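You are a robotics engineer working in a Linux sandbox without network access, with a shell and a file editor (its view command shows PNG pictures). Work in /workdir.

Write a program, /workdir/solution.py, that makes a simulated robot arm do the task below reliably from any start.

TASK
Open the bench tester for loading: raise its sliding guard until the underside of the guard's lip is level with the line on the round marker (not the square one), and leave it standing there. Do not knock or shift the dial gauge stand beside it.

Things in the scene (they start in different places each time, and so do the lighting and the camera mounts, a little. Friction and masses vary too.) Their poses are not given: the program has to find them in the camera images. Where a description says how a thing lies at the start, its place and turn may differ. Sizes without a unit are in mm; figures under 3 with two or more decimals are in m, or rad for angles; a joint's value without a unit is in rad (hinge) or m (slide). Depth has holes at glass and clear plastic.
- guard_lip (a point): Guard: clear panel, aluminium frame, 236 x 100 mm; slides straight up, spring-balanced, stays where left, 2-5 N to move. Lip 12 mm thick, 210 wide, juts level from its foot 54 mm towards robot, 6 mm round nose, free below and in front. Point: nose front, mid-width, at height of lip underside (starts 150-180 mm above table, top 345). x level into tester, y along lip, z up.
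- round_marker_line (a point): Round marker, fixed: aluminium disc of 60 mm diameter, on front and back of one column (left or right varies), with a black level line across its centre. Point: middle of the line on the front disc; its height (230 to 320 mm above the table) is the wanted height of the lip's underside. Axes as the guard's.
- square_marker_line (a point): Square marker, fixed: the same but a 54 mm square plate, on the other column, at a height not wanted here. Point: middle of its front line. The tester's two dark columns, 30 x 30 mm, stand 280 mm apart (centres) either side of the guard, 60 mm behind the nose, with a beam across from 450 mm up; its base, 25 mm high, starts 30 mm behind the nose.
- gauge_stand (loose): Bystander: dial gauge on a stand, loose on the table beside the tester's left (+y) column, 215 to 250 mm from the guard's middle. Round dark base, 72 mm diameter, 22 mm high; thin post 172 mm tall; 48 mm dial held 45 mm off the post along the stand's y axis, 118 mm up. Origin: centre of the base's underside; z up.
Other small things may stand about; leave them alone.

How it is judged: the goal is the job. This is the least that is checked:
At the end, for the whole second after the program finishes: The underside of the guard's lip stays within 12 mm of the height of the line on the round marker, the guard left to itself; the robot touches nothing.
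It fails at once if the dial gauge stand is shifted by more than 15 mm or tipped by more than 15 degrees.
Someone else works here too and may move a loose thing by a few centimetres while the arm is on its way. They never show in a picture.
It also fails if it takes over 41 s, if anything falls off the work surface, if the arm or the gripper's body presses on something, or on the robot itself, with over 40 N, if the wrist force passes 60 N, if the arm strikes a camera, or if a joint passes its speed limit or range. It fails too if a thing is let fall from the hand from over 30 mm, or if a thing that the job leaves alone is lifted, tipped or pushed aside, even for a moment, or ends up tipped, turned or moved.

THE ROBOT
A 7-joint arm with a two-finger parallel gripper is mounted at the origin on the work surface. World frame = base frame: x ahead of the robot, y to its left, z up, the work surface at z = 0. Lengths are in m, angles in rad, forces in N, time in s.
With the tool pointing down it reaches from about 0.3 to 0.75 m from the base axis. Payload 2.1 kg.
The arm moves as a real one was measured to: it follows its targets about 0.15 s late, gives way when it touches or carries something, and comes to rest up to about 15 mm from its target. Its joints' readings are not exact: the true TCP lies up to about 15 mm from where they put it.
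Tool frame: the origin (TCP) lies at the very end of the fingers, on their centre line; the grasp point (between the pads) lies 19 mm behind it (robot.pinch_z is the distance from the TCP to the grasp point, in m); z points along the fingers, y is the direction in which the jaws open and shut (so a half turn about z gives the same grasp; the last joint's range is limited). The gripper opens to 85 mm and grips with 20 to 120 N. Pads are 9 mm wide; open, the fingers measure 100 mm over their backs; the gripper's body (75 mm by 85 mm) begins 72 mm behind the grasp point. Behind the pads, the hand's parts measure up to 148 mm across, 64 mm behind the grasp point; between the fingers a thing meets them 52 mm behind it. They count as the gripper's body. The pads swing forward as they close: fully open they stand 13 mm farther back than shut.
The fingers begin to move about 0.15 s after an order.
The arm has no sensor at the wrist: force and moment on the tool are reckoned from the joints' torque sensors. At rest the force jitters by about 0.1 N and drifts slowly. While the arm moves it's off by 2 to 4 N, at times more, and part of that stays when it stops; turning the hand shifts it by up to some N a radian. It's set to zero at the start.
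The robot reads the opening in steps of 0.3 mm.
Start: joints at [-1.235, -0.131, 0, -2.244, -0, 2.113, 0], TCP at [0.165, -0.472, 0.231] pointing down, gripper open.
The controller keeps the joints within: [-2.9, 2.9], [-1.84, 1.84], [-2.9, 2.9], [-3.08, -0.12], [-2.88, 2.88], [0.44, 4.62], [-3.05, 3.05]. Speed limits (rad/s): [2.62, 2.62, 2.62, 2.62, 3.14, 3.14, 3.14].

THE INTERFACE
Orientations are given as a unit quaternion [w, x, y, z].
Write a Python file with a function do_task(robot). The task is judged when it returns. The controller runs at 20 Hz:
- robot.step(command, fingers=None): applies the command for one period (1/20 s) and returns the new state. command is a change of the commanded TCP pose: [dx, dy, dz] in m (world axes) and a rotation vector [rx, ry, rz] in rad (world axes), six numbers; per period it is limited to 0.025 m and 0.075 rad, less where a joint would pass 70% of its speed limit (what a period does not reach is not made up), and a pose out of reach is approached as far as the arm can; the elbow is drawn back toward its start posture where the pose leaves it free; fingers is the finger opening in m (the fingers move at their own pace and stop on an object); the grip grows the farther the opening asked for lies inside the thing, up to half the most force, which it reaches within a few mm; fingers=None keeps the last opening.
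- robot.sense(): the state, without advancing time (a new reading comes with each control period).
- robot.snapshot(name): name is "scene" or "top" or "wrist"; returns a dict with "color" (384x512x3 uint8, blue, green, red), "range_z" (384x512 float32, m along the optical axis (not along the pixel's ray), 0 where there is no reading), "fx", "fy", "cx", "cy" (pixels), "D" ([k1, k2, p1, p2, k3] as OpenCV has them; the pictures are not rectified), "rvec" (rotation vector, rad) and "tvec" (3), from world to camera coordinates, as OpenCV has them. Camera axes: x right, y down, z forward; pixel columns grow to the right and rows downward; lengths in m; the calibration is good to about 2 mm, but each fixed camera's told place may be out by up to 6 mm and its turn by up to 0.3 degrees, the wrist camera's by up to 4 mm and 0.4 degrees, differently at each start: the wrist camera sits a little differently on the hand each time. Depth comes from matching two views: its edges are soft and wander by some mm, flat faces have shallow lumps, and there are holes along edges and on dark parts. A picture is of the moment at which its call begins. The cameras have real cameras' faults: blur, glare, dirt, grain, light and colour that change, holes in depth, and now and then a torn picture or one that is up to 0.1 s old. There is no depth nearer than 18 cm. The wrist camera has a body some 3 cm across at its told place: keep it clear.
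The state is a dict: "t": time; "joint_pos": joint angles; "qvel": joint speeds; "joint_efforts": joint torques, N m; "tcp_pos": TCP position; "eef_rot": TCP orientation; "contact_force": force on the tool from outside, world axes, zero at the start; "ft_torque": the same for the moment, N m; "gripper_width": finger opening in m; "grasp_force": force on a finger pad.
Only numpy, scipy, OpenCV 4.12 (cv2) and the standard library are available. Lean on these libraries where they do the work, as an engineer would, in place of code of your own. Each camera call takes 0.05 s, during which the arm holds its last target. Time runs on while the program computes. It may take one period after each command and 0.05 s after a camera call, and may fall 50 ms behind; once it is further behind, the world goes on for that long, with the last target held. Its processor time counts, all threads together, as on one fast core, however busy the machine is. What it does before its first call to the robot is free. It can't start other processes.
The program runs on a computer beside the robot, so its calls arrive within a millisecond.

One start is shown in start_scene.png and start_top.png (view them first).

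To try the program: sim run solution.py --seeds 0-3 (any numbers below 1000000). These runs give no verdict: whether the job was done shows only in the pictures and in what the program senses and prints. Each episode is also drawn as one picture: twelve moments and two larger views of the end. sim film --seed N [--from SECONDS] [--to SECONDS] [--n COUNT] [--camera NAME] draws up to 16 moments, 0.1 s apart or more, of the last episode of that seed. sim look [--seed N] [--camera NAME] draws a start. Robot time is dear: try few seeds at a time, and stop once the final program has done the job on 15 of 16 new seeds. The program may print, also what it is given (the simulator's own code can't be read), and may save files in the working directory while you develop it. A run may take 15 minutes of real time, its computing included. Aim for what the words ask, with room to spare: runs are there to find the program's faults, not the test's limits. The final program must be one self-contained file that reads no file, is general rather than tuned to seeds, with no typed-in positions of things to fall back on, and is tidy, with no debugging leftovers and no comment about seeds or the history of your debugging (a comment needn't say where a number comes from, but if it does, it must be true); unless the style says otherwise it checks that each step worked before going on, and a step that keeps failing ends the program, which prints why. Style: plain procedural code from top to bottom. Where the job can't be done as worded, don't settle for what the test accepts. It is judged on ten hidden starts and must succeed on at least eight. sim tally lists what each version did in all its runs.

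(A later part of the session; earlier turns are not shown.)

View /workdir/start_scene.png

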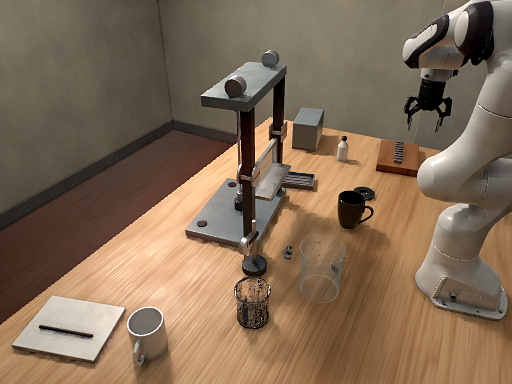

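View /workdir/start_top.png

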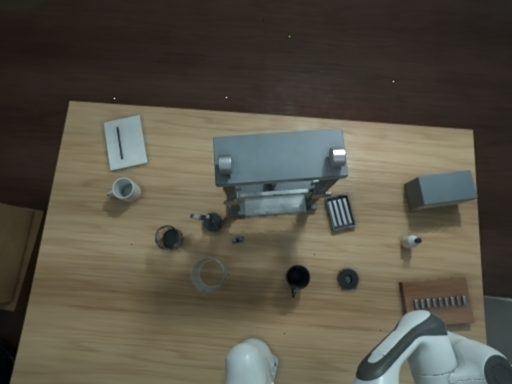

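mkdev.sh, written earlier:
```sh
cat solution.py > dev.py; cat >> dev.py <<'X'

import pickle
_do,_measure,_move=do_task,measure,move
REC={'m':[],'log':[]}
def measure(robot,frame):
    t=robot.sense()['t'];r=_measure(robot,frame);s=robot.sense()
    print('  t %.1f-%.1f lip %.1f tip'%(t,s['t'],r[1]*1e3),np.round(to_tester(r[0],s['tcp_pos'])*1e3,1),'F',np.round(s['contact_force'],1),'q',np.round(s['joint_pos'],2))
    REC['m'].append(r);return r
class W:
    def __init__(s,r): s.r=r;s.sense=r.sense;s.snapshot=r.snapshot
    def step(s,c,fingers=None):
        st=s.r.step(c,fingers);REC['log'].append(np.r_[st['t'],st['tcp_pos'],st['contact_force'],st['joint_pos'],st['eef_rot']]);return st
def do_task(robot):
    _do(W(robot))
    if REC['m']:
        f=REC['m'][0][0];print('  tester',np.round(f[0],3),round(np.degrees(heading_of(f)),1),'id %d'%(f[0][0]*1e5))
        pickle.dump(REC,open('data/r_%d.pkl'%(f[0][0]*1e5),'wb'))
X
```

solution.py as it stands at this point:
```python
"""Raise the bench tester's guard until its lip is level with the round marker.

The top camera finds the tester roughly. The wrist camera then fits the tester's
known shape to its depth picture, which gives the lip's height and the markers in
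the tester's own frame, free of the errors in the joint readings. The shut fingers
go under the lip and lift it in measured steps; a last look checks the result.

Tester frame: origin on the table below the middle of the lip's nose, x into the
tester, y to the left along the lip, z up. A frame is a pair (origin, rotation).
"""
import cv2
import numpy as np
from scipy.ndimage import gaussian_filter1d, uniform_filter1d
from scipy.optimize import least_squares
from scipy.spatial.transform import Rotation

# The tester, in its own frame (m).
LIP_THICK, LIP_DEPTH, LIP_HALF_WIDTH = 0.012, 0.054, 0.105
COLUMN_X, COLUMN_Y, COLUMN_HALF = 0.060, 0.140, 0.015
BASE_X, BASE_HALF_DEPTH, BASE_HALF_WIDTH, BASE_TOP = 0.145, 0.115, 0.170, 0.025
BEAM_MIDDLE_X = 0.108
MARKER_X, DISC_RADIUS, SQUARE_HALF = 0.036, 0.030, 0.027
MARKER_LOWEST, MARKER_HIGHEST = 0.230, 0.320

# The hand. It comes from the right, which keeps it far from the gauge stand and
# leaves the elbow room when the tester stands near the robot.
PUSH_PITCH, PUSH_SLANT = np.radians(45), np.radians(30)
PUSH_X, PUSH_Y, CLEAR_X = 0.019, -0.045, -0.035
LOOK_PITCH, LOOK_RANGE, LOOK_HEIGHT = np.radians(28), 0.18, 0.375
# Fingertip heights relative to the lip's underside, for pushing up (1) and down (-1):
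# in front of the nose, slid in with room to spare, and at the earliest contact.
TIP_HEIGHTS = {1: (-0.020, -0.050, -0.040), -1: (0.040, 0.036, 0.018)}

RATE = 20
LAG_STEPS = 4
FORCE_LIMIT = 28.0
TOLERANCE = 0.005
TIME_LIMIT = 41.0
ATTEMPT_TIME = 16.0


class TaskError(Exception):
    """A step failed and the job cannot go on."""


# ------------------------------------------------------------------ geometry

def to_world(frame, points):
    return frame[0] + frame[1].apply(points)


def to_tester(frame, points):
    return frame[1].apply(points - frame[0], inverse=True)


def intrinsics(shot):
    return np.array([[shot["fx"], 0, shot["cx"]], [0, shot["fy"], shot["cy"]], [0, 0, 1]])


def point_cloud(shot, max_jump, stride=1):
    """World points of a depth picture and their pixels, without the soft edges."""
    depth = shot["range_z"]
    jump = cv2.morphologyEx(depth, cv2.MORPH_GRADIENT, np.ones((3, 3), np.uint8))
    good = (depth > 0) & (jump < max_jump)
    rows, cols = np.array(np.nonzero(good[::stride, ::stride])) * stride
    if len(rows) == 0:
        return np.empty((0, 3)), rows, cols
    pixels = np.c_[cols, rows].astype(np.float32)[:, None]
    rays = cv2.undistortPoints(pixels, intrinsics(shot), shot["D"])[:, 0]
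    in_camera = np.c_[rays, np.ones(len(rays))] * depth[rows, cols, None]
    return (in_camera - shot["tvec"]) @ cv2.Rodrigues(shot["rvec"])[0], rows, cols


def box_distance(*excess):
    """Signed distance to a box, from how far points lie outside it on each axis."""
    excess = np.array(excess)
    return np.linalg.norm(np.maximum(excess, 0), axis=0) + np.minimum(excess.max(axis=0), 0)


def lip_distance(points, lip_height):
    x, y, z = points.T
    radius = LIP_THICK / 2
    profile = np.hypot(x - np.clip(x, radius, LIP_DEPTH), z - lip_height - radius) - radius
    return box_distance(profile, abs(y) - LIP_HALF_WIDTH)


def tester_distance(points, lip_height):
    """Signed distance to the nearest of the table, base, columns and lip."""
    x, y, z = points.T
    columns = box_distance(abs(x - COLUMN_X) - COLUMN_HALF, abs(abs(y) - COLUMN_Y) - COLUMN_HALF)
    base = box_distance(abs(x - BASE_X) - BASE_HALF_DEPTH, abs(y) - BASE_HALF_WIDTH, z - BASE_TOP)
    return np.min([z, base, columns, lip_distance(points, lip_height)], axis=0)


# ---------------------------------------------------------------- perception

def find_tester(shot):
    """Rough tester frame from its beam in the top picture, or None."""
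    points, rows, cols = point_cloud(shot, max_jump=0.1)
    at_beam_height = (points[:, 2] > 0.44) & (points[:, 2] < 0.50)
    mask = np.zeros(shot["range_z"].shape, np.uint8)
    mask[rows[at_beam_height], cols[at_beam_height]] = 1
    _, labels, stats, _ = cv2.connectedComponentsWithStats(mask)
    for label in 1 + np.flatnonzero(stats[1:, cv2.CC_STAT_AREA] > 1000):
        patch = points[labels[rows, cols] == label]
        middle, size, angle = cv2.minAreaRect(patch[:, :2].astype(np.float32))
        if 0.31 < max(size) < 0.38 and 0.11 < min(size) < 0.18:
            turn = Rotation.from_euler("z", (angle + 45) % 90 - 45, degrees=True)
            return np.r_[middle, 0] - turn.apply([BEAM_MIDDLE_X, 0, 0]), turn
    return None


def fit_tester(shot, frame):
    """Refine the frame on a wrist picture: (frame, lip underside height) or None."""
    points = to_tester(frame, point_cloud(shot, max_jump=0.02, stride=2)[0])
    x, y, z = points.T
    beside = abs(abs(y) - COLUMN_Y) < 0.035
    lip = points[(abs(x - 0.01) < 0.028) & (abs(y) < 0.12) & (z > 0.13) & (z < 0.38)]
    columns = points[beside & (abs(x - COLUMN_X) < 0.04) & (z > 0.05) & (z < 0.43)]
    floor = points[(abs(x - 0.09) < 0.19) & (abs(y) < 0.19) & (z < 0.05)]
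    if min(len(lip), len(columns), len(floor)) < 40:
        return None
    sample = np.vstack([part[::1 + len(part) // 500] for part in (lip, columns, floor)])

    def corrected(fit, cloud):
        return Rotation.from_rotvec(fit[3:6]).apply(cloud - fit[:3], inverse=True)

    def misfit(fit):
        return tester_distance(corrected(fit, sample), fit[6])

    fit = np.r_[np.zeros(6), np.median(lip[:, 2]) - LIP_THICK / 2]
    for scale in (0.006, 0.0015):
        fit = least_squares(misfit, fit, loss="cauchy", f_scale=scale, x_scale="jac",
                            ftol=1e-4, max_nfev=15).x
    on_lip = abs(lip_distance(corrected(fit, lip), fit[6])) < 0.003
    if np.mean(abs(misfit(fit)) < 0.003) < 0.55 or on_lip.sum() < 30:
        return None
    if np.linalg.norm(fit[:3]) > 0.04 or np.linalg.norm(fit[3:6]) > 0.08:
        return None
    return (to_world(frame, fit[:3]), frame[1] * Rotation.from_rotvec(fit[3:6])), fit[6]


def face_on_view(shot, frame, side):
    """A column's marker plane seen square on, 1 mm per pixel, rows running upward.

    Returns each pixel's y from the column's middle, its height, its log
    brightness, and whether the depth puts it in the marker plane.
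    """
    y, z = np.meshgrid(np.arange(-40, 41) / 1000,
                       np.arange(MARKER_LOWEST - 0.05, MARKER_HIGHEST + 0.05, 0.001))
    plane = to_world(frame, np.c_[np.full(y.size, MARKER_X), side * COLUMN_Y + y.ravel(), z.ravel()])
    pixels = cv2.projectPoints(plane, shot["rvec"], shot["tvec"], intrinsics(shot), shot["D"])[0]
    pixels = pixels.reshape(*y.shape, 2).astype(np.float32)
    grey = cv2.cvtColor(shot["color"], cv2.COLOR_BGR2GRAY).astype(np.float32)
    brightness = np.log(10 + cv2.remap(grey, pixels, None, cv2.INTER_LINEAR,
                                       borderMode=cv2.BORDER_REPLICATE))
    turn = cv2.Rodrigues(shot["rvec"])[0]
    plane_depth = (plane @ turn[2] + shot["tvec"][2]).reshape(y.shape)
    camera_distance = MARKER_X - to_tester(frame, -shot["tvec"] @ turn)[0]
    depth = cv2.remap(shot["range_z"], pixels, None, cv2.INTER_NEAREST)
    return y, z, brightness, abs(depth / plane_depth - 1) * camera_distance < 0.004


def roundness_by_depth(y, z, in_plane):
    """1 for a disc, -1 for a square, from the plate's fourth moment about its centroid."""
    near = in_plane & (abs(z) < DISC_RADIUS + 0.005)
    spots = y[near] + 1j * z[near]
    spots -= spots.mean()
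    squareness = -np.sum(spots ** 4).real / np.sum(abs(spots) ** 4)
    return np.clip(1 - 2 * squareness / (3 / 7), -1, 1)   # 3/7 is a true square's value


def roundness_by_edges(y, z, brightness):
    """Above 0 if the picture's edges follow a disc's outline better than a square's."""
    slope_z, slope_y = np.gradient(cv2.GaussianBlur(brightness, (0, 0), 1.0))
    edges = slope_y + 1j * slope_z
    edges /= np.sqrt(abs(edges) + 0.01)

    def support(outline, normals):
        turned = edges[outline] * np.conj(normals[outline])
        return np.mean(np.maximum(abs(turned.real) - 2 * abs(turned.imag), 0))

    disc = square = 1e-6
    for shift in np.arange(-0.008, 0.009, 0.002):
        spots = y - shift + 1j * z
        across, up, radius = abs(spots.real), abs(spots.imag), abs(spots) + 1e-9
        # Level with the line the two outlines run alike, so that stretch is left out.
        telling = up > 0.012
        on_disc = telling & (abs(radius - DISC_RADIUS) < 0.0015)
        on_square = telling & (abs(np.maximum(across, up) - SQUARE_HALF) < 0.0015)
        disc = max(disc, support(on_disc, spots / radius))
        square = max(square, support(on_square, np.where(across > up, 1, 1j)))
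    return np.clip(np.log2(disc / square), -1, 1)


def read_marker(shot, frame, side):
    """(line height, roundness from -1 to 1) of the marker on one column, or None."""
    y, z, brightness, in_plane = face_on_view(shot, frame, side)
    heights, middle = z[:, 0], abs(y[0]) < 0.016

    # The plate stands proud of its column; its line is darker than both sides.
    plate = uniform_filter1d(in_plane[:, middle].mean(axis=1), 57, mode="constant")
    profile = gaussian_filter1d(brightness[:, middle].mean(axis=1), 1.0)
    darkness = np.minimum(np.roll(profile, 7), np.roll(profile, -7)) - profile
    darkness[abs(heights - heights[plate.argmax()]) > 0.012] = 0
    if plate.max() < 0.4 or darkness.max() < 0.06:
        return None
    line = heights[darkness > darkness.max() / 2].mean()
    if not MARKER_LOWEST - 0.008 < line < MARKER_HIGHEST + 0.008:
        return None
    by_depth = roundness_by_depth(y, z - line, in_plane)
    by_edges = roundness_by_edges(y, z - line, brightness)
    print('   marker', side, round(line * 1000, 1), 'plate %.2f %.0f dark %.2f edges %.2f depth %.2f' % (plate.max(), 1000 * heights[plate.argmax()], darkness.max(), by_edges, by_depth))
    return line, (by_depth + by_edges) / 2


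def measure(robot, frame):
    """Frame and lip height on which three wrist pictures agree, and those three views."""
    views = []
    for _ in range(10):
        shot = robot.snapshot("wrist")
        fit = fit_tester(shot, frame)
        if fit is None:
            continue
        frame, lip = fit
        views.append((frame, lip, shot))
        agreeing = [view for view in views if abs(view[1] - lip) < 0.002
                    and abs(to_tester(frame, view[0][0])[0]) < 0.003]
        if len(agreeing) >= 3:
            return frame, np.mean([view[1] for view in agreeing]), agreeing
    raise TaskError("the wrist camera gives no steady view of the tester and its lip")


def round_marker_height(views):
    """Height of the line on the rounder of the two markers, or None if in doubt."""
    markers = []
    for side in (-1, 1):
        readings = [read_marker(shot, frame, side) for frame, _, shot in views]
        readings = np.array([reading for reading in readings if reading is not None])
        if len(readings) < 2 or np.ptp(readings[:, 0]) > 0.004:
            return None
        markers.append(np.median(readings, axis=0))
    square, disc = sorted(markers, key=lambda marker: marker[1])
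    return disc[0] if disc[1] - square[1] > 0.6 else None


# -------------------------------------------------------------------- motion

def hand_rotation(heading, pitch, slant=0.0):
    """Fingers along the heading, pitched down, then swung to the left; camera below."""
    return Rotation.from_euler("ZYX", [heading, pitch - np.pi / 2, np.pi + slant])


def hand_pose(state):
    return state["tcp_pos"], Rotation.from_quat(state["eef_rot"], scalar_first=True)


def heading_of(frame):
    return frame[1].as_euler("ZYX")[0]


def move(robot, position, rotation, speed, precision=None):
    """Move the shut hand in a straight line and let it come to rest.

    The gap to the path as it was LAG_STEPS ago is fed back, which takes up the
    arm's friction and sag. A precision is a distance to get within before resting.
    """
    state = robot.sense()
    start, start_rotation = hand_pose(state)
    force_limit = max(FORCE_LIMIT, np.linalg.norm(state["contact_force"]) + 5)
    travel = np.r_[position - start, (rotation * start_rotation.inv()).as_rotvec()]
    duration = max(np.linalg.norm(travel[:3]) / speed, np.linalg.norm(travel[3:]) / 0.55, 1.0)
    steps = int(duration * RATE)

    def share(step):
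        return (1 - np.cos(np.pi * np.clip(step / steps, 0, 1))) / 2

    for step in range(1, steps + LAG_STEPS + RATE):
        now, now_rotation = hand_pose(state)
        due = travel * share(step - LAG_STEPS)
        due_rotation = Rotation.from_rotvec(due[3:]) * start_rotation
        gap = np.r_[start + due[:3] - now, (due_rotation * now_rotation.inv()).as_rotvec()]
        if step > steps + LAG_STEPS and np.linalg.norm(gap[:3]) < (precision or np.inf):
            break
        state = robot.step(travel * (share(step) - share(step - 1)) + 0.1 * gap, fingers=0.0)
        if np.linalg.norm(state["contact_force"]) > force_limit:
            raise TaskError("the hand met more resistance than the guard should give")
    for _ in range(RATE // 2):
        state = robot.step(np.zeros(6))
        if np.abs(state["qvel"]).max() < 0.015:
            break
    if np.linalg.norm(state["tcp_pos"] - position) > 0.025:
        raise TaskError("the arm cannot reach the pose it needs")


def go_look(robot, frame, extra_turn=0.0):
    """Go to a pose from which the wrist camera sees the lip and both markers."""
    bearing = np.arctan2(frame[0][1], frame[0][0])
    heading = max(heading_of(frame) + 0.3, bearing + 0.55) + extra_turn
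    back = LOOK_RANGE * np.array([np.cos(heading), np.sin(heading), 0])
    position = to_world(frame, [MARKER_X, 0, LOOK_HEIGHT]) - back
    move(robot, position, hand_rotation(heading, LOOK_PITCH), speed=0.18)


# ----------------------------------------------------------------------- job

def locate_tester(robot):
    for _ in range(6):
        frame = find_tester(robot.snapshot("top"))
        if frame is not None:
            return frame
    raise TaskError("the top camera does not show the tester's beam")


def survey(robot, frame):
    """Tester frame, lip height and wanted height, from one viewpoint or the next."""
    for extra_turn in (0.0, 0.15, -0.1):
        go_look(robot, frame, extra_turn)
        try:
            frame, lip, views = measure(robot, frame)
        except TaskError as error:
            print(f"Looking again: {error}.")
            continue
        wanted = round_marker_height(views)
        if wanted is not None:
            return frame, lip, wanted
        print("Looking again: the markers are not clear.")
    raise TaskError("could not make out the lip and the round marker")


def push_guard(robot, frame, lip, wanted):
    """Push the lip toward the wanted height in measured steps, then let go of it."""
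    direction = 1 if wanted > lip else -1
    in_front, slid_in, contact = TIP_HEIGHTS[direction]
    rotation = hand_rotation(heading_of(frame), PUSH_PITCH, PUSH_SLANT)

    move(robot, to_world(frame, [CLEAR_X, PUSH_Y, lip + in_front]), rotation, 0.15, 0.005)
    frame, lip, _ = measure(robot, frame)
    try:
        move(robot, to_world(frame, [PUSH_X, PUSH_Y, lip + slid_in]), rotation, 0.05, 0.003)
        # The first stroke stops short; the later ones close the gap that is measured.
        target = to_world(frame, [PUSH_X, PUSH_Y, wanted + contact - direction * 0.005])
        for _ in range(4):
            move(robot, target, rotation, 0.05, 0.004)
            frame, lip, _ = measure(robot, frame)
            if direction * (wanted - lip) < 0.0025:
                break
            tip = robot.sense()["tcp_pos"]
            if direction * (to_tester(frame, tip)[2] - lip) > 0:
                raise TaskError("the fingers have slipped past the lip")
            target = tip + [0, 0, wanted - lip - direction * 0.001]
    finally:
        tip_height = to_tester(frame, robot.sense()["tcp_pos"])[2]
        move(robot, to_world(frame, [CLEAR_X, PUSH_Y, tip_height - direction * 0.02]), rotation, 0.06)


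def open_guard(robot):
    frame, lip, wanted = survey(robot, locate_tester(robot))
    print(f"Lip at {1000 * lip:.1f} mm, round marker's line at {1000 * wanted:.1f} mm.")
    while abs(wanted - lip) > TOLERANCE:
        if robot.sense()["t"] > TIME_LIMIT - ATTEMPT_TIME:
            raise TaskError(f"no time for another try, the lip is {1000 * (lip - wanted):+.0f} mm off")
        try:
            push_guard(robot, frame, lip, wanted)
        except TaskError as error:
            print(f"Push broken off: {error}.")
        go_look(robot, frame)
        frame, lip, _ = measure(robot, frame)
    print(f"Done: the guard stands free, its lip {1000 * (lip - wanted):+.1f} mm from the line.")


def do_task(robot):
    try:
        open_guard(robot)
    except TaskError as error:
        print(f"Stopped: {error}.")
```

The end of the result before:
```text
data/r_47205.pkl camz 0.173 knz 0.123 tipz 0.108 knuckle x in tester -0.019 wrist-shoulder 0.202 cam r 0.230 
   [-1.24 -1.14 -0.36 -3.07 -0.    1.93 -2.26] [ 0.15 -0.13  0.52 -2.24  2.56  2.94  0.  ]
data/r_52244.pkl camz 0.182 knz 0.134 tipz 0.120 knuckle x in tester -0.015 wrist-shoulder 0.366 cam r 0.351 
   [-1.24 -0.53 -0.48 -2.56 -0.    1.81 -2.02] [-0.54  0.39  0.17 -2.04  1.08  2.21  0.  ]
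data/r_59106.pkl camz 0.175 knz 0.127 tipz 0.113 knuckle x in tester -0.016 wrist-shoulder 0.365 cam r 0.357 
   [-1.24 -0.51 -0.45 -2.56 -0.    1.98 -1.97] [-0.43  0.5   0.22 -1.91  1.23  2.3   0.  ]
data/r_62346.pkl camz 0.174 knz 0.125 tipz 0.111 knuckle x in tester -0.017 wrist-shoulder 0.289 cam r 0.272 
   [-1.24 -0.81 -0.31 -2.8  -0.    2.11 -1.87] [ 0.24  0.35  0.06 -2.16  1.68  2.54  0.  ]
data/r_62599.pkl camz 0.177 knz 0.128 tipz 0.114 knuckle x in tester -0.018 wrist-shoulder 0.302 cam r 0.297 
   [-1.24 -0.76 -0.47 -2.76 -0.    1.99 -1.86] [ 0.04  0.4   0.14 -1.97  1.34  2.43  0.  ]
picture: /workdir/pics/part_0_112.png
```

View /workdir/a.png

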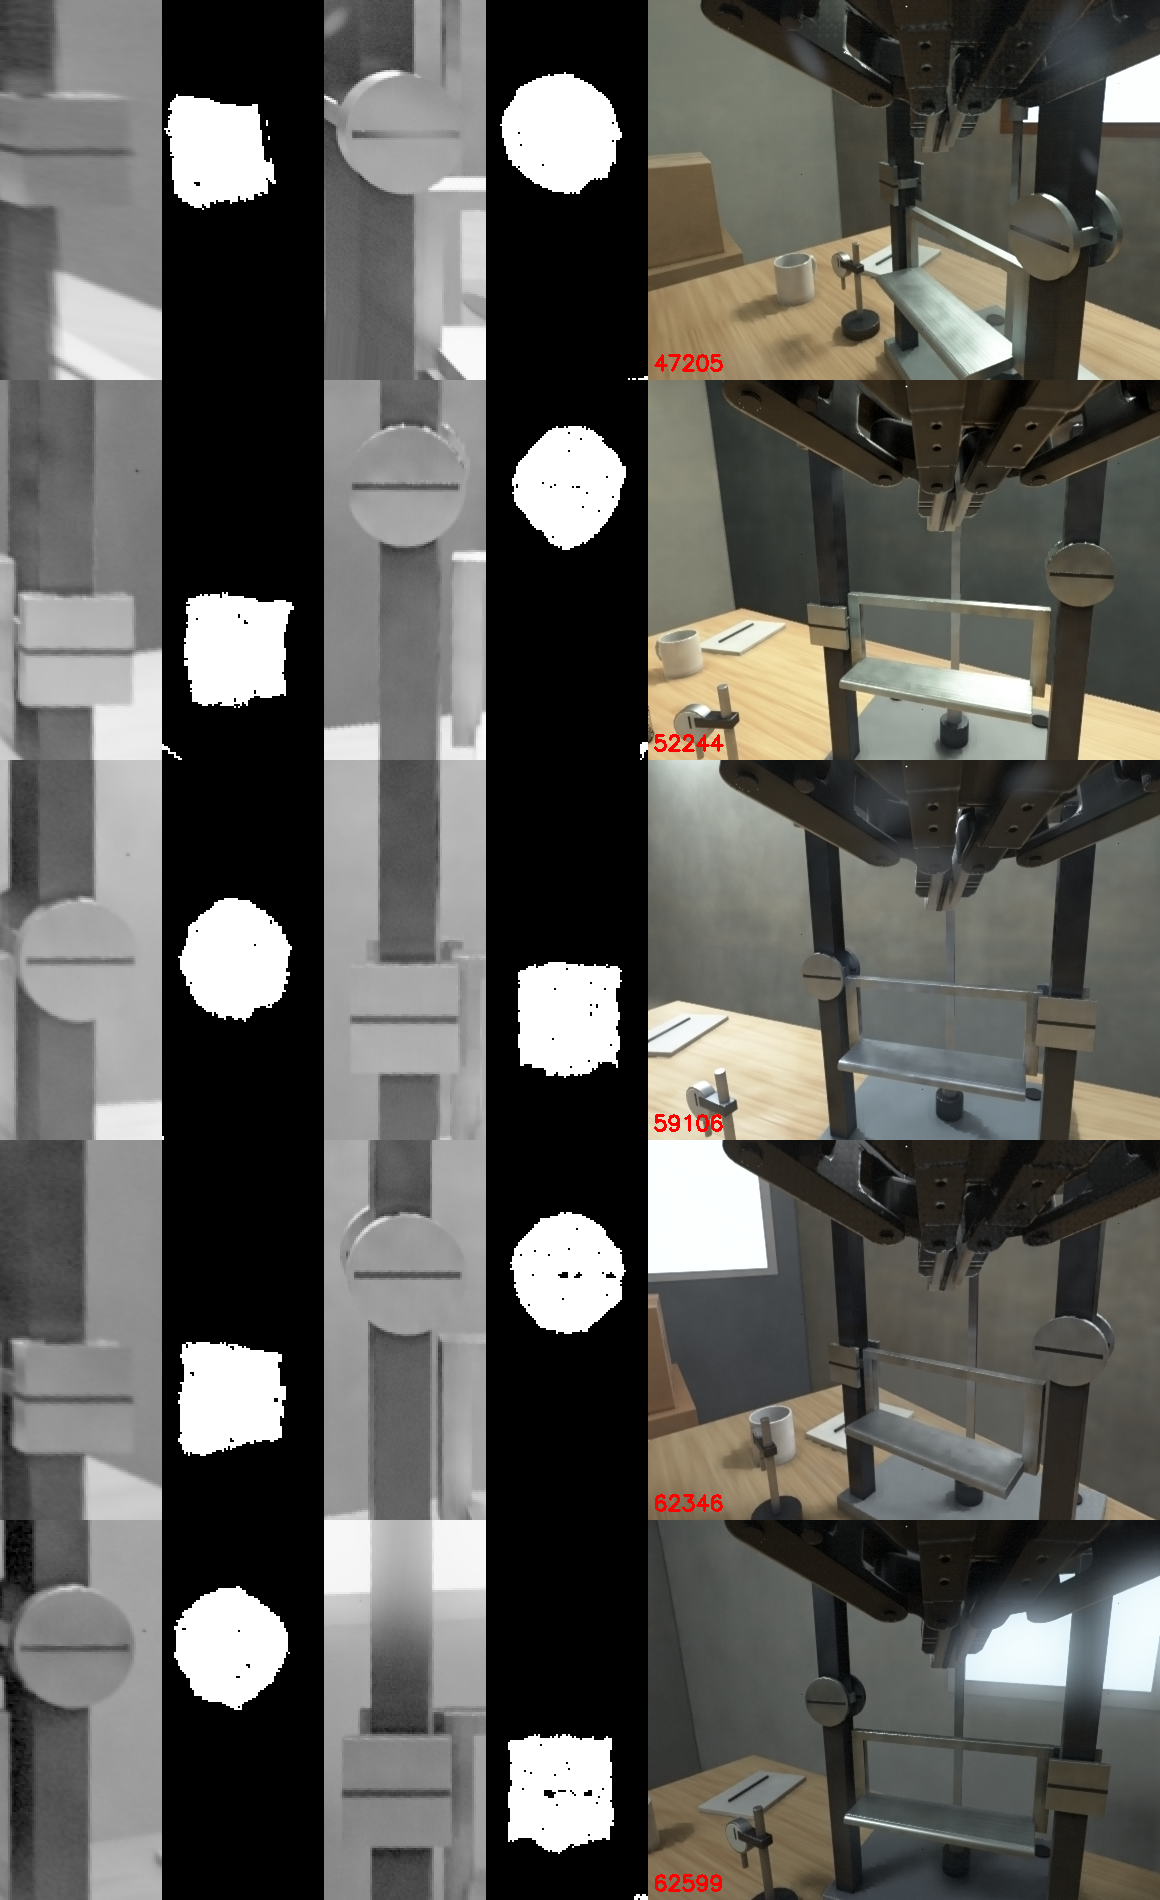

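```bash
cd /workdir; python3 - <<'E'
import re
s=open('solution.py').read()
def rep(a,b):
    global s
    assert a in s,a
    s=s.replace(a,b)
s=re.sub(r"    print\('   marker'.*\n","",s)
rep("= 0.019, -0.045, -0.035","= 0.019, -0.058, -0.035")
rep("""    bearing = np.arctan2(frame[0][1], frame[0][0])
    heading = max(heading_of(frame) + 0.3, bearing + 0.55) + extra_turn
""","""    # Far enough round to the right for the elbow, but not so far as to see the markers edge on.
    bearing, facing = np.arctan2(frame[0][1], frame[0][0]), heading_of(frame)
    heading = np.clip(bearing + 0.55, facing + 0.3, facing + 1.05) + extra_turn
""")
rep("""        if len(readings) < 2 or np.ptp(readings[:, 0]) > 0.004:
            return None
        markers.append(np.median(readings, axis=0))
""","""        steady = len(readings) >= 2 and np.ptp(readings[:, 0]) < 0.004
        markers.append(np.median(readings, axis=0) if steady else (None, 0.0))
""")
rep("""    plane = to_world(frame, np.c_[np.full(y.size, MARKER_X), side * COLUMN_Y + y.ravel(), z.ravel()])
""","""    plane = np.c_[np.full(y.size, MARKER_X), side * COLUMN_Y + y.ravel(), z.ravel()]
    plane = to_world(frame, plane)
""")
rep("""RATE = 20
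LAG_STEPS = 4
FORCE_LIMIT = 28.0
TOLERANCE = 0.005
TIME_LIMIT = 41.0
ATTEMPT_TIME = 16.0
""","""RATE = 20             # control periods per second
LAG_STEPS = 4         # periods by which the arm trails its target
FORCE_LIMIT = 28.0    # N, at which a move is broken off
TOLERANCE = 0.005     # m, between the lip's underside and the line
TIME_LIMIT = 41.0     # s
ATTEMPT_TIME = 16.0   # s, set aside for one push and the look after it
""")
rep("""def locate_tester(robot):
""","""def locate_tester(robot):
    \"\"\"Rough tester frame from the top camera.\"\"\"
""")
rep("""def open_guard(robot):
""","""def open_guard(robot):
    \"\"\"Push and look again until the guard, left to itself, stands at the line.\"\"\"
""")
open('solution.py','w').write(s)
E
cat solution.py; sim run solution.py --seeds 2000-2007
```

```text
"""Raise the bench tester's guard until its lip is level with the round marker.

The top camera finds the tester roughly. The wrist camera then fits the tester's
known shape to its depth picture, which gives the lip's height and the markers in
the tester's own frame, free of the errors in the joint readings. The shut fingers
go under the lip and lift it in measured steps; a last look checks the result.

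Tester frame: origin on the table below the middle of the lip's nose, x into the
tester, y to the left along the lip, z up. A frame is a pair (origin, rotation).
"""
import cv2
import numpy as np
from scipy.ndimage import gaussian_filter1d, uniform_filter1d
from scipy.optimize import least_squares
from scipy.spatial.transform import Rotation

# The tester, in its own frame (m).
LIP_THICK, LIP_DEPTH, LIP_HALF_WIDTH = 0.012, 0.054, 0.105
COLUMN_X, COLUMN_Y, COLUMN_HALF = 0.060, 0.140, 0.015
BASE_X, BASE_HALF_DEPTH, BASE_HALF_WIDTH, BASE_TOP = 0.145, 0.115, 0.170, 0.025
BEAM_MIDDLE_X = 0.108
MARKER_X, DISC_RADIUS, SQUARE_HALF = 0.036, 0.030, 0.027
MARKER_LOWEST, MARKER_HIGHEST = 0.230, 0.320

# The hand. It comes from the right, which keeps it far from the gauge stand and
# leaves the elbow room when the tester stands near the robot.
PUSH_PITCH, PUSH_SLANT = np.radians(45), np.radians(30)
PUSH_X, PUSH_Y, CLEAR_X = 0.019, -0.058, -0.035
LOOK_PITCH, LOOK_RANGE, LOOK_HEIGHT = np.radians(28), 0.18, 0.375
# Fingertip heights relative to the lip's underside, for pushing up (1) and down (-1):
# in front of the nose, slid in with room to spare, and at the earliest contact.
TIP_HEIGHTS = {1: (-0.020, -0.050, -0.040), -1: (0.040, 0.036, 0.018)}

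RATE = 20             # control periods per second
LAG_STEPS = 4         # periods by which the arm trails its target
FORCE_LIMIT = 28.0    # N, at which a move is broken off
TOLERANCE = 0.005     # m, between the lip's underside and the line
TIME_LIMIT = 41.0     # s
ATTEMPT_TIME = 16.0   # s, set aside for one push and the look after it


class TaskError(Exception):
    """A step failed and the job cannot go on."""


# ------------------------------------------------------------------ geometry

def to_world(frame, points):
    return frame[0] + frame[1].apply(points)


def to_tester(frame, points):
    return frame[1].apply(points - frame[0], inverse=True)


def intrinsics(shot):
    return np.array([[shot["fx"], 0, shot["cx"]], [0, shot["fy"], shot["cy"]], [0, 0, 1]])


def point_cloud(shot, max_jump, stride=1):
    """World points of a depth picture and their pixels, without the soft edges."""
    depth = shot["range_z"]
    jump = cv2.morphologyEx(depth, cv2.MORPH_GRADIENT, np.ones((3, 3), np.uint8))
    good = (depth > 0) & (jump < max_jump)
    rows, cols = np.array(np.nonzero(good[::stride, ::stride])) * stride
    if len(rows) == 0:
        return np.empty((0, 3)), rows, cols
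    pixels = np.c_[cols, rows].astype(np.float32)[:, None]
    rays = cv2.undistortPoints(pixels, intrinsics(shot), shot["D"])[:, 0]
    in_camera = np.c_[rays, np.ones(len(rays))] * depth[rows, cols, None]
    return (in_camera - shot["tvec"]) @ cv2.Rodrigues(shot["rvec"])[0], rows, cols


def box_distance(*excess):
    """Signed distance to a box, from how far points lie outside it on each axis."""
    excess = np.array(excess)
    return np.linalg.norm(np.maximum(excess, 0), axis=0) + np.minimum(excess.max(axis=0), 0)


def lip_distance(points, lip_height):
    x, y, z = points.T
    radius = LIP_THICK / 2
    profile = np.hypot(x - np.clip(x, radius, LIP_DEPTH), z - lip_height - radius) - radius
    return box_distance(profile, abs(y) - LIP_HALF_WIDTH)


def tester_distance(points, lip_height):
    """Signed distance to the nearest of the table, base, columns and lip."""
    x, y, z = points.T
    columns = box_distance(abs(x - COLUMN_X) - COLUMN_HALF, abs(abs(y) - COLUMN_Y) - COLUMN_HALF)
    base = box_distance(abs(x - BASE_X) - BASE_HALF_DEPTH, abs(y) - BASE_HALF_WIDTH, z - BASE_TOP)
    return np.min([z, base, columns, lip_distance(points, lip_height)], axis=0)


# ---------------------------------------------------------------- perception

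def find_tester(shot):
    """Rough tester frame from its beam in the top picture, or None."""
    points, rows, cols = point_cloud(shot, max_jump=0.1)
    at_beam_height = (points[:, 2] > 0.44) & (points[:, 2] < 0.50)
    mask = np.zeros(shot["range_z"].shape, np.uint8)
    mask[rows[at_beam_height], cols[at_beam_height]] = 1
    _, labels, stats, _ = cv2.connectedComponentsWithStats(mask)
    for label in 1 + np.flatnonzero(stats[1:, cv2.CC_STAT_AREA] > 1000):
        patch = points[labels[rows, cols] == label]
        middle, size, angle = cv2.minAreaRect(patch[:, :2].astype(np.float32))
        if 0.31 < max(size) < 0.38 and 0.11 < min(size) < 0.18:
            turn = Rotation.from_euler("z", (angle + 45) % 90 - 45, degrees=True)
            return np.r_[middle, 0] - turn.apply([BEAM_MIDDLE_X, 0, 0]), turn
    return None


def fit_tester(shot, frame):
    """Refine the frame on a wrist picture: (frame, lip underside height) or None."""
    points = to_tester(frame, point_cloud(shot, max_jump=0.02, stride=2)[0])
    x, y, z = points.T
    beside = abs(abs(y) - COLUMN_Y) < 0.035
    lip = points[(abs(x - 0.01) < 0.028) & (abs(y) < 0.12) & (z > 0.13) & (z < 0.38)]
    columns = points[beside & (abs(x - COLUMN_X) < 0.04) & (z > 0.05) & (z < 0.43)]
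    floor = points[(abs(x - 0.09) < 0.19) & (abs(y) < 0.19) & (z < 0.05)]
    if min(len(lip), len(columns), len(floor)) < 40:
        return None
    sample = np.vstack([part[::1 + len(part) // 500] for part in (lip, columns, floor)])

    def corrected(fit, cloud):
        return Rotation.from_rotvec(fit[3:6]).apply(cloud - fit[:3], inverse=True)

    def misfit(fit):
        return tester_distance(corrected(fit, sample), fit[6])

    fit = np.r_[np.zeros(6), np.median(lip[:, 2]) - LIP_THICK / 2]
    for scale in (0.006, 0.0015):
        fit = least_squares(misfit, fit, loss="cauchy", f_scale=scale, x_scale="jac",
                            ftol=1e-4, max_nfev=15).x
    on_lip = abs(lip_distance(corrected(fit, lip), fit[6])) < 0.003
    if np.mean(abs(misfit(fit)) < 0.003) < 0.55 or on_lip.sum() < 30:
        return None
    if np.linalg.norm(fit[:3]) > 0.04 or np.linalg.norm(fit[3:6]) > 0.08:
        return None
    return (to_world(frame, fit[:3]), frame[1] * Rotation.from_rotvec(fit[3:6])), fit[6]


def face_on_view(shot, frame, side):
    """A column's marker plane seen square on, 1 mm per pixel, rows running upward.

    Returns each pixel's y from the column's middle, its height, its log
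    brightness, and whether the depth puts it in the marker plane.
    """
    y, z = np.meshgrid(np.arange(-40, 41) / 1000,
                       np.arange(MARKER_LOWEST - 0.05, MARKER_HIGHEST + 0.05, 0.001))
    plane = np.c_[np.full(y.size, MARKER_X), side * COLUMN_Y + y.ravel(), z.ravel()]
    plane = to_world(frame, plane)
    pixels = cv2.projectPoints(plane, shot["rvec"], shot["tvec"], intrinsics(shot), shot["D"])[0]
    pixels = pixels.reshape(*y.shape, 2).astype(np.float32)
    grey = cv2.cvtColor(shot["color"], cv2.COLOR_BGR2GRAY).astype(np.float32)
    brightness = np.log(10 + cv2.remap(grey, pixels, None, cv2.INTER_LINEAR,
                                       borderMode=cv2.BORDER_REPLICATE))
    turn = cv2.Rodrigues(shot["rvec"])[0]
    plane_depth = (plane @ turn[2] + shot["tvec"][2]).reshape(y.shape)
    camera_distance = MARKER_X - to_tester(frame, -shot["tvec"] @ turn)[0]
    depth = cv2.remap(shot["range_z"], pixels, None, cv2.INTER_NEAREST)
    return y, z, brightness, abs(depth / plane_depth - 1) * camera_distance < 0.004


def roundness_by_depth(y, z, in_plane):
    """1 for a disc, -1 for a square, from the plate's fourth moment about its centroid."""
    near = in_plane & (abs(z) < DISC_RADIUS + 0.005)
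    spots = y[near] + 1j * z[near]
    spots -= spots.mean()
    squareness = -np.sum(spots ** 4).real / np.sum(abs(spots) ** 4)
    return np.clip(1 - 2 * squareness / (3 / 7), -1, 1)   # 3/7 is a true square's value


def roundness_by_edges(y, z, brightness):
    """Above 0 if the picture's edges follow a disc's outline better than a square's."""
    slope_z, slope_y = np.gradient(cv2.GaussianBlur(brightness, (0, 0), 1.0))
    edges = slope_y + 1j * slope_z
    edges /= np.sqrt(abs(edges) + 0.01)

    def support(outline, normals):
        turned = edges[outline] * np.conj(normals[outline])
        return np.mean(np.maximum(abs(turned.real) - 2 * abs(turned.imag), 0))

    disc = square = 1e-6
    for shift in np.arange(-0.008, 0.009, 0.002):
        spots = y - shift + 1j * z
        across, up, radius = abs(spots.real), abs(spots.imag), abs(spots) + 1e-9
        # Level with the line the two outlines run alike, so that stretch is left out.
        telling = up > 0.012
        on_disc = telling & (abs(radius - DISC_RADIUS) < 0.0015)
        on_square = telling & (abs(np.maximum(across, up) - SQUARE_HALF) < 0.0015)
        disc = max(disc, support(on_disc, spots / radius))
        square = max(square, support(on_square, np.where(across > up, 1, 1j)))
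    return np.clip(np.log2(disc / square), -1, 1)


def read_marker(shot, frame, side):
    """(line height, roundness from -1 to 1) of the marker on one column, or None."""
    y, z, brightness, in_plane = face_on_view(shot, frame, side)
    heights, middle = z[:, 0], abs(y[0]) < 0.016

    # The plate stands proud of its column; its line is darker than both sides.
    plate = uniform_filter1d(in_plane[:, middle].mean(axis=1), 57, mode="constant")
    profile = gaussian_filter1d(brightness[:, middle].mean(axis=1), 1.0)
    darkness = np.minimum(np.roll(profile, 7), np.roll(profile, -7)) - profile
    darkness[abs(heights - heights[plate.argmax()]) > 0.012] = 0
    if plate.max() < 0.4 or darkness.max() < 0.06:
        return None
    line = heights[darkness > darkness.max() / 2].mean()
    if not MARKER_LOWEST - 0.008 < line < MARKER_HIGHEST + 0.008:
        return None
    by_depth = roundness_by_depth(y, z - line, in_plane)
    by_edges = roundness_by_edges(y, z - line, brightness)
    return line, (by_depth + by_edges) / 2


def measure(robot, frame):
    """Frame and lip height on which three wrist pictures agree, and those three views."""
    views = []
    for _ in range(10):
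        shot = robot.snapshot("wrist")
        fit = fit_tester(shot, frame)
        if fit is None:
            continue
        frame, lip = fit
        views.append((frame, lip, shot))
        agreeing = [view for view in views if abs(view[1] - lip) < 0.002
                    and abs(to_tester(frame, view[0][0])[0]) < 0.003]
        if len(agreeing) >= 3:
            return frame, np.mean([view[1] for view in agreeing]), agreeing
    raise TaskError("the wrist camera gives no steady view of the tester and its lip")


def round_marker_height(views):
    """Height of the line on the rounder of the two markers, or None if in doubt."""
    markers = []
    for side in (-1, 1):
        readings = [read_marker(shot, frame, side) for frame, _, shot in views]
        readings = np.array([reading for reading in readings if reading is not None])
        steady = len(readings) >= 2 and np.ptp(readings[:, 0]) < 0.004
        markers.append(np.median(readings, axis=0) if steady else (None, 0.0))
    square, disc = sorted(markers, key=lambda marker: marker[1])
    return disc[0] if disc[1] - square[1] > 0.6 else None


# -------------------------------------------------------------------- motion

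def hand_rotation(heading, pitch, slant=0.0):
    """Fingers along the heading, pitched down, then swung to the left; camera below."""
    return Rotation.from_euler("ZYX", [heading, pitch - np.pi / 2, np.pi + slant])


def hand_pose(state):
    return state["tcp_pos"], Rotation.from_quat(state["eef_rot"], scalar_first=True)


def heading_of(frame):
    return frame[1].as_euler("ZYX")[0]


def move(robot, position, rotation, speed, precision=None):
    """Move the shut hand in a straight line and let it come to rest.

    The gap to the path as it was LAG_STEPS ago is fed back, which takes up the
    arm's friction and sag. A precision is a distance to get within before resting.
    """
    state = robot.sense()
    start, start_rotation = hand_pose(state)
    force_limit = max(FORCE_LIMIT, np.linalg.norm(state["contact_force"]) + 5)
    travel = np.r_[position - start, (rotation * start_rotation.inv()).as_rotvec()]
    duration = max(np.linalg.norm(travel[:3]) / speed, np.linalg.norm(travel[3:]) / 0.55, 1.0)
    steps = int(duration * RATE)

    def share(step):
        return (1 - np.cos(np.pi * np.clip(step / steps, 0, 1))) / 2

    for step in range(1, steps + LAG_STEPS + RATE):
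        now, now_rotation = hand_pose(state)
        due = travel * share(step - LAG_STEPS)
        due_rotation = Rotation.from_rotvec(due[3:]) * start_rotation
        gap = np.r_[start + due[:3] - now, (due_rotation * now_rotation.inv()).as_rotvec()]
        if step > steps + LAG_STEPS and np.linalg.norm(gap[:3]) < (precision or np.inf):
            break
        state = robot.step(travel * (share(step) - share(step - 1)) + 0.1 * gap, fingers=0.0)
        if np.linalg.norm(state["contact_force"]) > force_limit:
            raise TaskError("the hand met more resistance than the guard should give")
    for _ in range(RATE // 2):
        state = robot.step(np.zeros(6))
        if np.abs(state["qvel"]).max() < 0.015:
            break
    if np.linalg.norm(state["tcp_pos"] - position) > 0.025:
        raise TaskError("the arm cannot reach the pose it needs")


def go_look(robot, frame, extra_turn=0.0):
    """Go to a pose from which the wrist camera sees the lip and both markers."""
    # Far enough round to the right for the elbow, but not so far as to see the markers edge on.
    bearing, facing = np.arctan2(frame[0][1], frame[0][0]), heading_of(frame)
    heading = np.clip(bearing + 0.55, facing + 0.3, facing + 1.05) + extra_turn
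    back = LOOK_RANGE * np.array([np.cos(heading), np.sin(heading), 0])
    position = to_world(frame, [MARKER_X, 0, LOOK_HEIGHT]) - back
    move(robot, position, hand_rotation(heading, LOOK_PITCH), speed=0.18)


# ----------------------------------------------------------------------- job

def locate_tester(robot):
    """Rough tester frame from the top camera."""
    for _ in range(6):
        frame = find_tester(robot.snapshot("top"))
        if frame is not None:
            return frame
    raise TaskError("the top camera does not show the tester's beam")


def survey(robot, frame):
    """Tester frame, lip height and wanted height, from one viewpoint or the next."""
    for extra_turn in (0.0, 0.15, -0.1):
        go_look(robot, frame, extra_turn)
        try:
            frame, lip, views = measure(robot, frame)
        except TaskError as error:
            print(f"Looking again: {error}.")
            continue
        wanted = round_marker_height(views)
        if wanted is not None:
            return frame, lip, wanted
        print("Looking again: the markers are not clear.")
    raise TaskError("could not make out the lip and the round marker")


def push_guard(robot, frame, lip, wanted):
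    """Push the lip toward the wanted height in measured steps, then let go of it."""
    direction = 1 if wanted > lip else -1
    in_front, slid_in, contact = TIP_HEIGHTS[direction]
    rotation = hand_rotation(heading_of(frame), PUSH_PITCH, PUSH_SLANT)

    move(robot, to_world(frame, [CLEAR_X, PUSH_Y, lip + in_front]), rotation, 0.15, 0.005)
    frame, lip, _ = measure(robot, frame)
    try:
        move(robot, to_world(frame, [PUSH_X, PUSH_Y, lip + slid_in]), rotation, 0.05, 0.003)
        # The first stroke stops short; the later ones close the gap that is measured.
        target = to_world(frame, [PUSH_X, PUSH_Y, wanted + contact - direction * 0.005])
        for _ in range(4):
            move(robot, target, rotation, 0.05, 0.004)
            frame, lip, _ = measure(robot, frame)
            if direction * (wanted - lip) < 0.0025:
                break
            tip = robot.sense()["tcp_pos"]
            if direction * (to_tester(frame, tip)[2] - lip) > 0:
                raise TaskError("the fingers have slipped past the lip")
            target = tip + [0, 0, wanted - lip - direction * 0.001]
    finally:
        tip_height = to_tester(frame, robot.sense()["tcp_pos"])[2]
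        move(robot, to_world(frame, [CLEAR_X, PUSH_Y, tip_height - direction * 0.02]), rotation, 0.06)


def open_guard(robot):
    """Push and look again until the guard, left to itself, stands at the line."""
    frame, lip, wanted = survey(robot, locate_tester(robot))
    print(f"Lip at {1000 * lip:.1f} mm, round marker's line at {1000 * wanted:.1f} mm.")
    while abs(wanted - lip) > TOLERANCE:
        if robot.sense()["t"] > TIME_LIMIT - ATTEMPT_TIME:
            raise TaskError(f"no time for another try, the lip is {1000 * (lip - wanted):+.0f} mm off")
        try:
            push_guard(robot, frame, lip, wanted)
        except TaskError as error:
            print(f"Push broken off: {error}.")
        go_look(robot, frame)
        frame, lip, _ = measure(robot, frame)
    print(f"Done: the guard stands free, its lip {1000 * (lip - wanted):+.1f} mm from the line.")


def do_task(robot):
    try:
        open_guard(robot)
    except TaskError as error:
        print(f"Stopped: {error}.")
seed 2000: ran (20.7 s)
  peaks (forces smoothed over 0.04 s; joint_speed as a share of its limit): {'wrist_N': 4.29, 'joint_speed': 0.32}
  printed:
    Lip at 159.1 mm, round marker's line at 315.5 mm.
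    Done: the guard stands free, its lip +0.0 mm from the line.
seed 2001: ran (18.35 s)
  peaks (forces smoothed over 0.04 s; joint_speed as a share of its limit): {'wrist_N': 6.75, 'joint_speed': 0.31}
  printed:
    Lip at 152.4 mm, round marker's line at 320.5 mm.
    Done: the guard stands free, its lip -0.9 mm from the line.
seed 2002: ran (31.9 s)
  peaks (forces smoothed over 0.04 s; joint_speed as a share of its limit): {'wrist_N': 4.13, 'joint_speed': 0.46}
  printed:
    Lip at 173.8 mm, round marker's line at 260.5 mm.
    Push broken off: the fingers have slipped past the lip.
    Done: the guard stands free, its lip +0.5 mm from the line.
seed 2003: ran (17.25 s)
  peaks (forces smoothed over 0.04 s; joint_speed as a share of its limit): {'wrist_N': 5.96, 'joint_speed': 0.49}
  printed:
    Lip at 162.4 mm, round marker's line at 248.5 mm.
    Done: the guard stands free, its lip -0.7 mm from the line.
seed 2004: ran (18.95 s)
  peaks (forces smoothed over 0.04 s; joint_speed as a share of its limit): {'wrist_N': 4.39, 'joint_speed': 0.33}
  printed:
    Lip at 176.2 mm, round marker's line at 283.5 mm.
    Done: the guard stands free, its lip -2.1 mm from the line.
seed 2005: ran (19.0 s)
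  peaks (forces smoothed over 0.04 s; joint_speed as a share of its limit): {'wrist_N': 4.79, 'joint_speed': 0.49}
  printed:
    Lip at 173.6 mm, round marker's line at 275.5 mm.
    Done: the guard stands free, its lip -1.8 mm from the line.
seed 2006: ran (18.26 s, 0.06 s of it while the program computed)
  peaks (forces smoothed over 0.04 s; joint_speed as a share of its limit): {'wrist_N': 4.12, 'joint_speed': 0.33}
  printed:
    Lip at 170.2 mm, round marker's line at 237.5 mm.
    Done: the guard stands free, its lip -0.1 mm from the line.
seed 2007: ran (22.05 s)
  peaks (forces smoothed over 0.04 s; joint_speed as a share of its limit): {'wrist_N': 3.03, 'joint_speed': 0.39}
  printed:
    Looking again: the wrist camera gives no steady view of the tester and its lip.
    Lip at 158.2 mm, round marker's line at 294.5 mm.
    Done: the guard stands free, its lip -0.7 mm from the line.
seed 2000 drawn, picture: /workdir/pics/film_23_2000.png
seed 2001 drawn, picture: /workdir/pics/film_23_2001.png
seed 2002 drawn, picture: /workdir/pics/film_23_2002.png
seed 2003 drawn, picture: /workdir/pics/film_23_2003.png
seed 2004 drawn, picture: /workdir/pics/film_23_2004.png
seed 2005 drawn, picture: /workdir/pics/film_23_2005.png
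seed 2006 drawn, picture: /workdir/pics/film_23_2006.png
seed 2007 drawn, picture: /workdir/pics/film_23_2007.png
8 run
```

```bash
cd /workdir; cat >> mkdev.sh <<'E'
cat >> dev.py <<'X'
_fit=fit_tester;REC['all']=[]
def fit_tester(shot,frame):
    r=_fit(shot,frame);REC['all'].append((shot,frame,r));return r
X
E
rm data/r_*; sh mkdev.sh; sim run dev.py --seeds 2002,2007; sim film --seed 2002 --from 7 --to 14 --n 12 --camera wrist
```

```text
seed 2002: ran (31.9 s)
  peaks (forces smoothed over 0.04 s; joint_speed as a share of its limit): {'wrist_N': 4.13, 'joint_speed': 0.46}
  printed:
      t 4.5-4.7 lip 173.8 tip [ -61.2 -142.8  375.8] F [ 0.9 -1.6  0.9] q [ 0.1  -0.52 -0.33 -2.57  1.15  2.31 -1.83]
    Lip at 173.8 mm, round marker's line at 260.5 mm.
      t 7.4-7.7 lip 171.4 tip [ -1.4 -71.3 151.7] F [ 3.3 -0.2  0.3] q [ 0.23  0.   -0.04 -2.49  2.36  2.82 -2.1 ]
      t 12.9-13.1 lip 173.4 tip [ 12.  -57.1 214.3] F [ 1.1  0.3 -0.4] q [ 0.24 -0.09  0.   -2.45  2.07  2.91 -1.77]
    Push broken off: the fingers have slipped past the lip.
      t 16.8-16.9 lip 174.3 tip [ -67.6 -149.4  371.7] F [1.6 0.2 1. ] q [-0.04 -0.53 -0.22 -2.6   1.19  2.26 -1.83]
      t 19.7-20.1 lip 173.9 tip [-25.  -67.5 151.6] F [ 4.7  0.7 -0.9] q [ 0.15 -0.    0.04 -2.49  2.36  2.82 -2.11]
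      t 24.8-24.9 lip 235.5 tip [ 14.5 -55.  214.3] F [ 2.2  0.1 -3.1] q [ 0.27 -0.03 -0.05 -2.39  2.    2.9  -1.73]
      t 26.6-26.8 lip 260.7 tip [ 14.3 -55.  239.9] F [ 3.  -0.8 -4. ] q [ 0.22 -0.09  0.01 -2.4   1.88  2.92 -1.59]
      t 30.4-30.6 lip 261.0 tip [ -68.6 -149.3  372.2] F [2.3 0.3 1.2] q [-0.04 -0.53 -0.23 -2.6   1.19  2.27 -1.84]
    Done: the guard stands free, its lip +0.5 mm from the line.
      tester [ 0.61   0.167 -0.003] -10.7 id 60955
seed 2007: ran (22.05 s)
  peaks (forces smoothed over 0.04 s; joint_speed as a share of its limit): {'wrist_N': 3.03, 'joint_speed': 0.39}
  printed:
    Looking again: the wrist camera gives no steady view of the tester and its lip.
      t 5.9-6.1 lip 158.2 tip [ -87.7 -105.1  372.1] F [-0.8 -2.3 -2.7] q [-0.09 -0.6  -0.54 -2.58  0.92  2.11 -1.83]
    Lip at 158.2 mm, round marker's line at 294.5 mm.
      t 9.2-9.3 lip 158.2 tip [-32.2 -67.  136.8] F [-1.5 -2.2 -3.6] q [-0.16 -0.02 -0.23 -2.59  1.49  2.35 -1.93]
      t 15.7-15.8 lip 272.4 tip [ 14.1 -52.8 247.5] F [-1.5 -3.2 -4.2] q [-0.27 -0.18 -0.05 -2.48  1.28  2.33 -1.55]
      t 17.5-17.6 lip 293.5 tip [ 13.4 -52.1 269.3] F [-1.5 -4.1 -4.7] q [-0.23 -0.22 -0.09 -2.47  1.23  2.33 -1.48]
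      t 20.6-20.8 lip 293.8 tip [-132.   -78.1  370.1] F [-1.5 -3.2 -1.7] q [-0.34 -0.91 -0.28 -2.85  1.    2.22 -1.71]
    Done: the guard stands free, its lip -0.7 mm from the line.
      tester [ 0.54   0.014 -0.001] 4.1 id 54027
seed 2002 drawn, picture: /workdir/pics/film_25_2002.png
seed 2007 drawn, picture: /workdir/pics/film_25_2007.png
2 run
picture: /workdir/pics/part_1_2002.png
```

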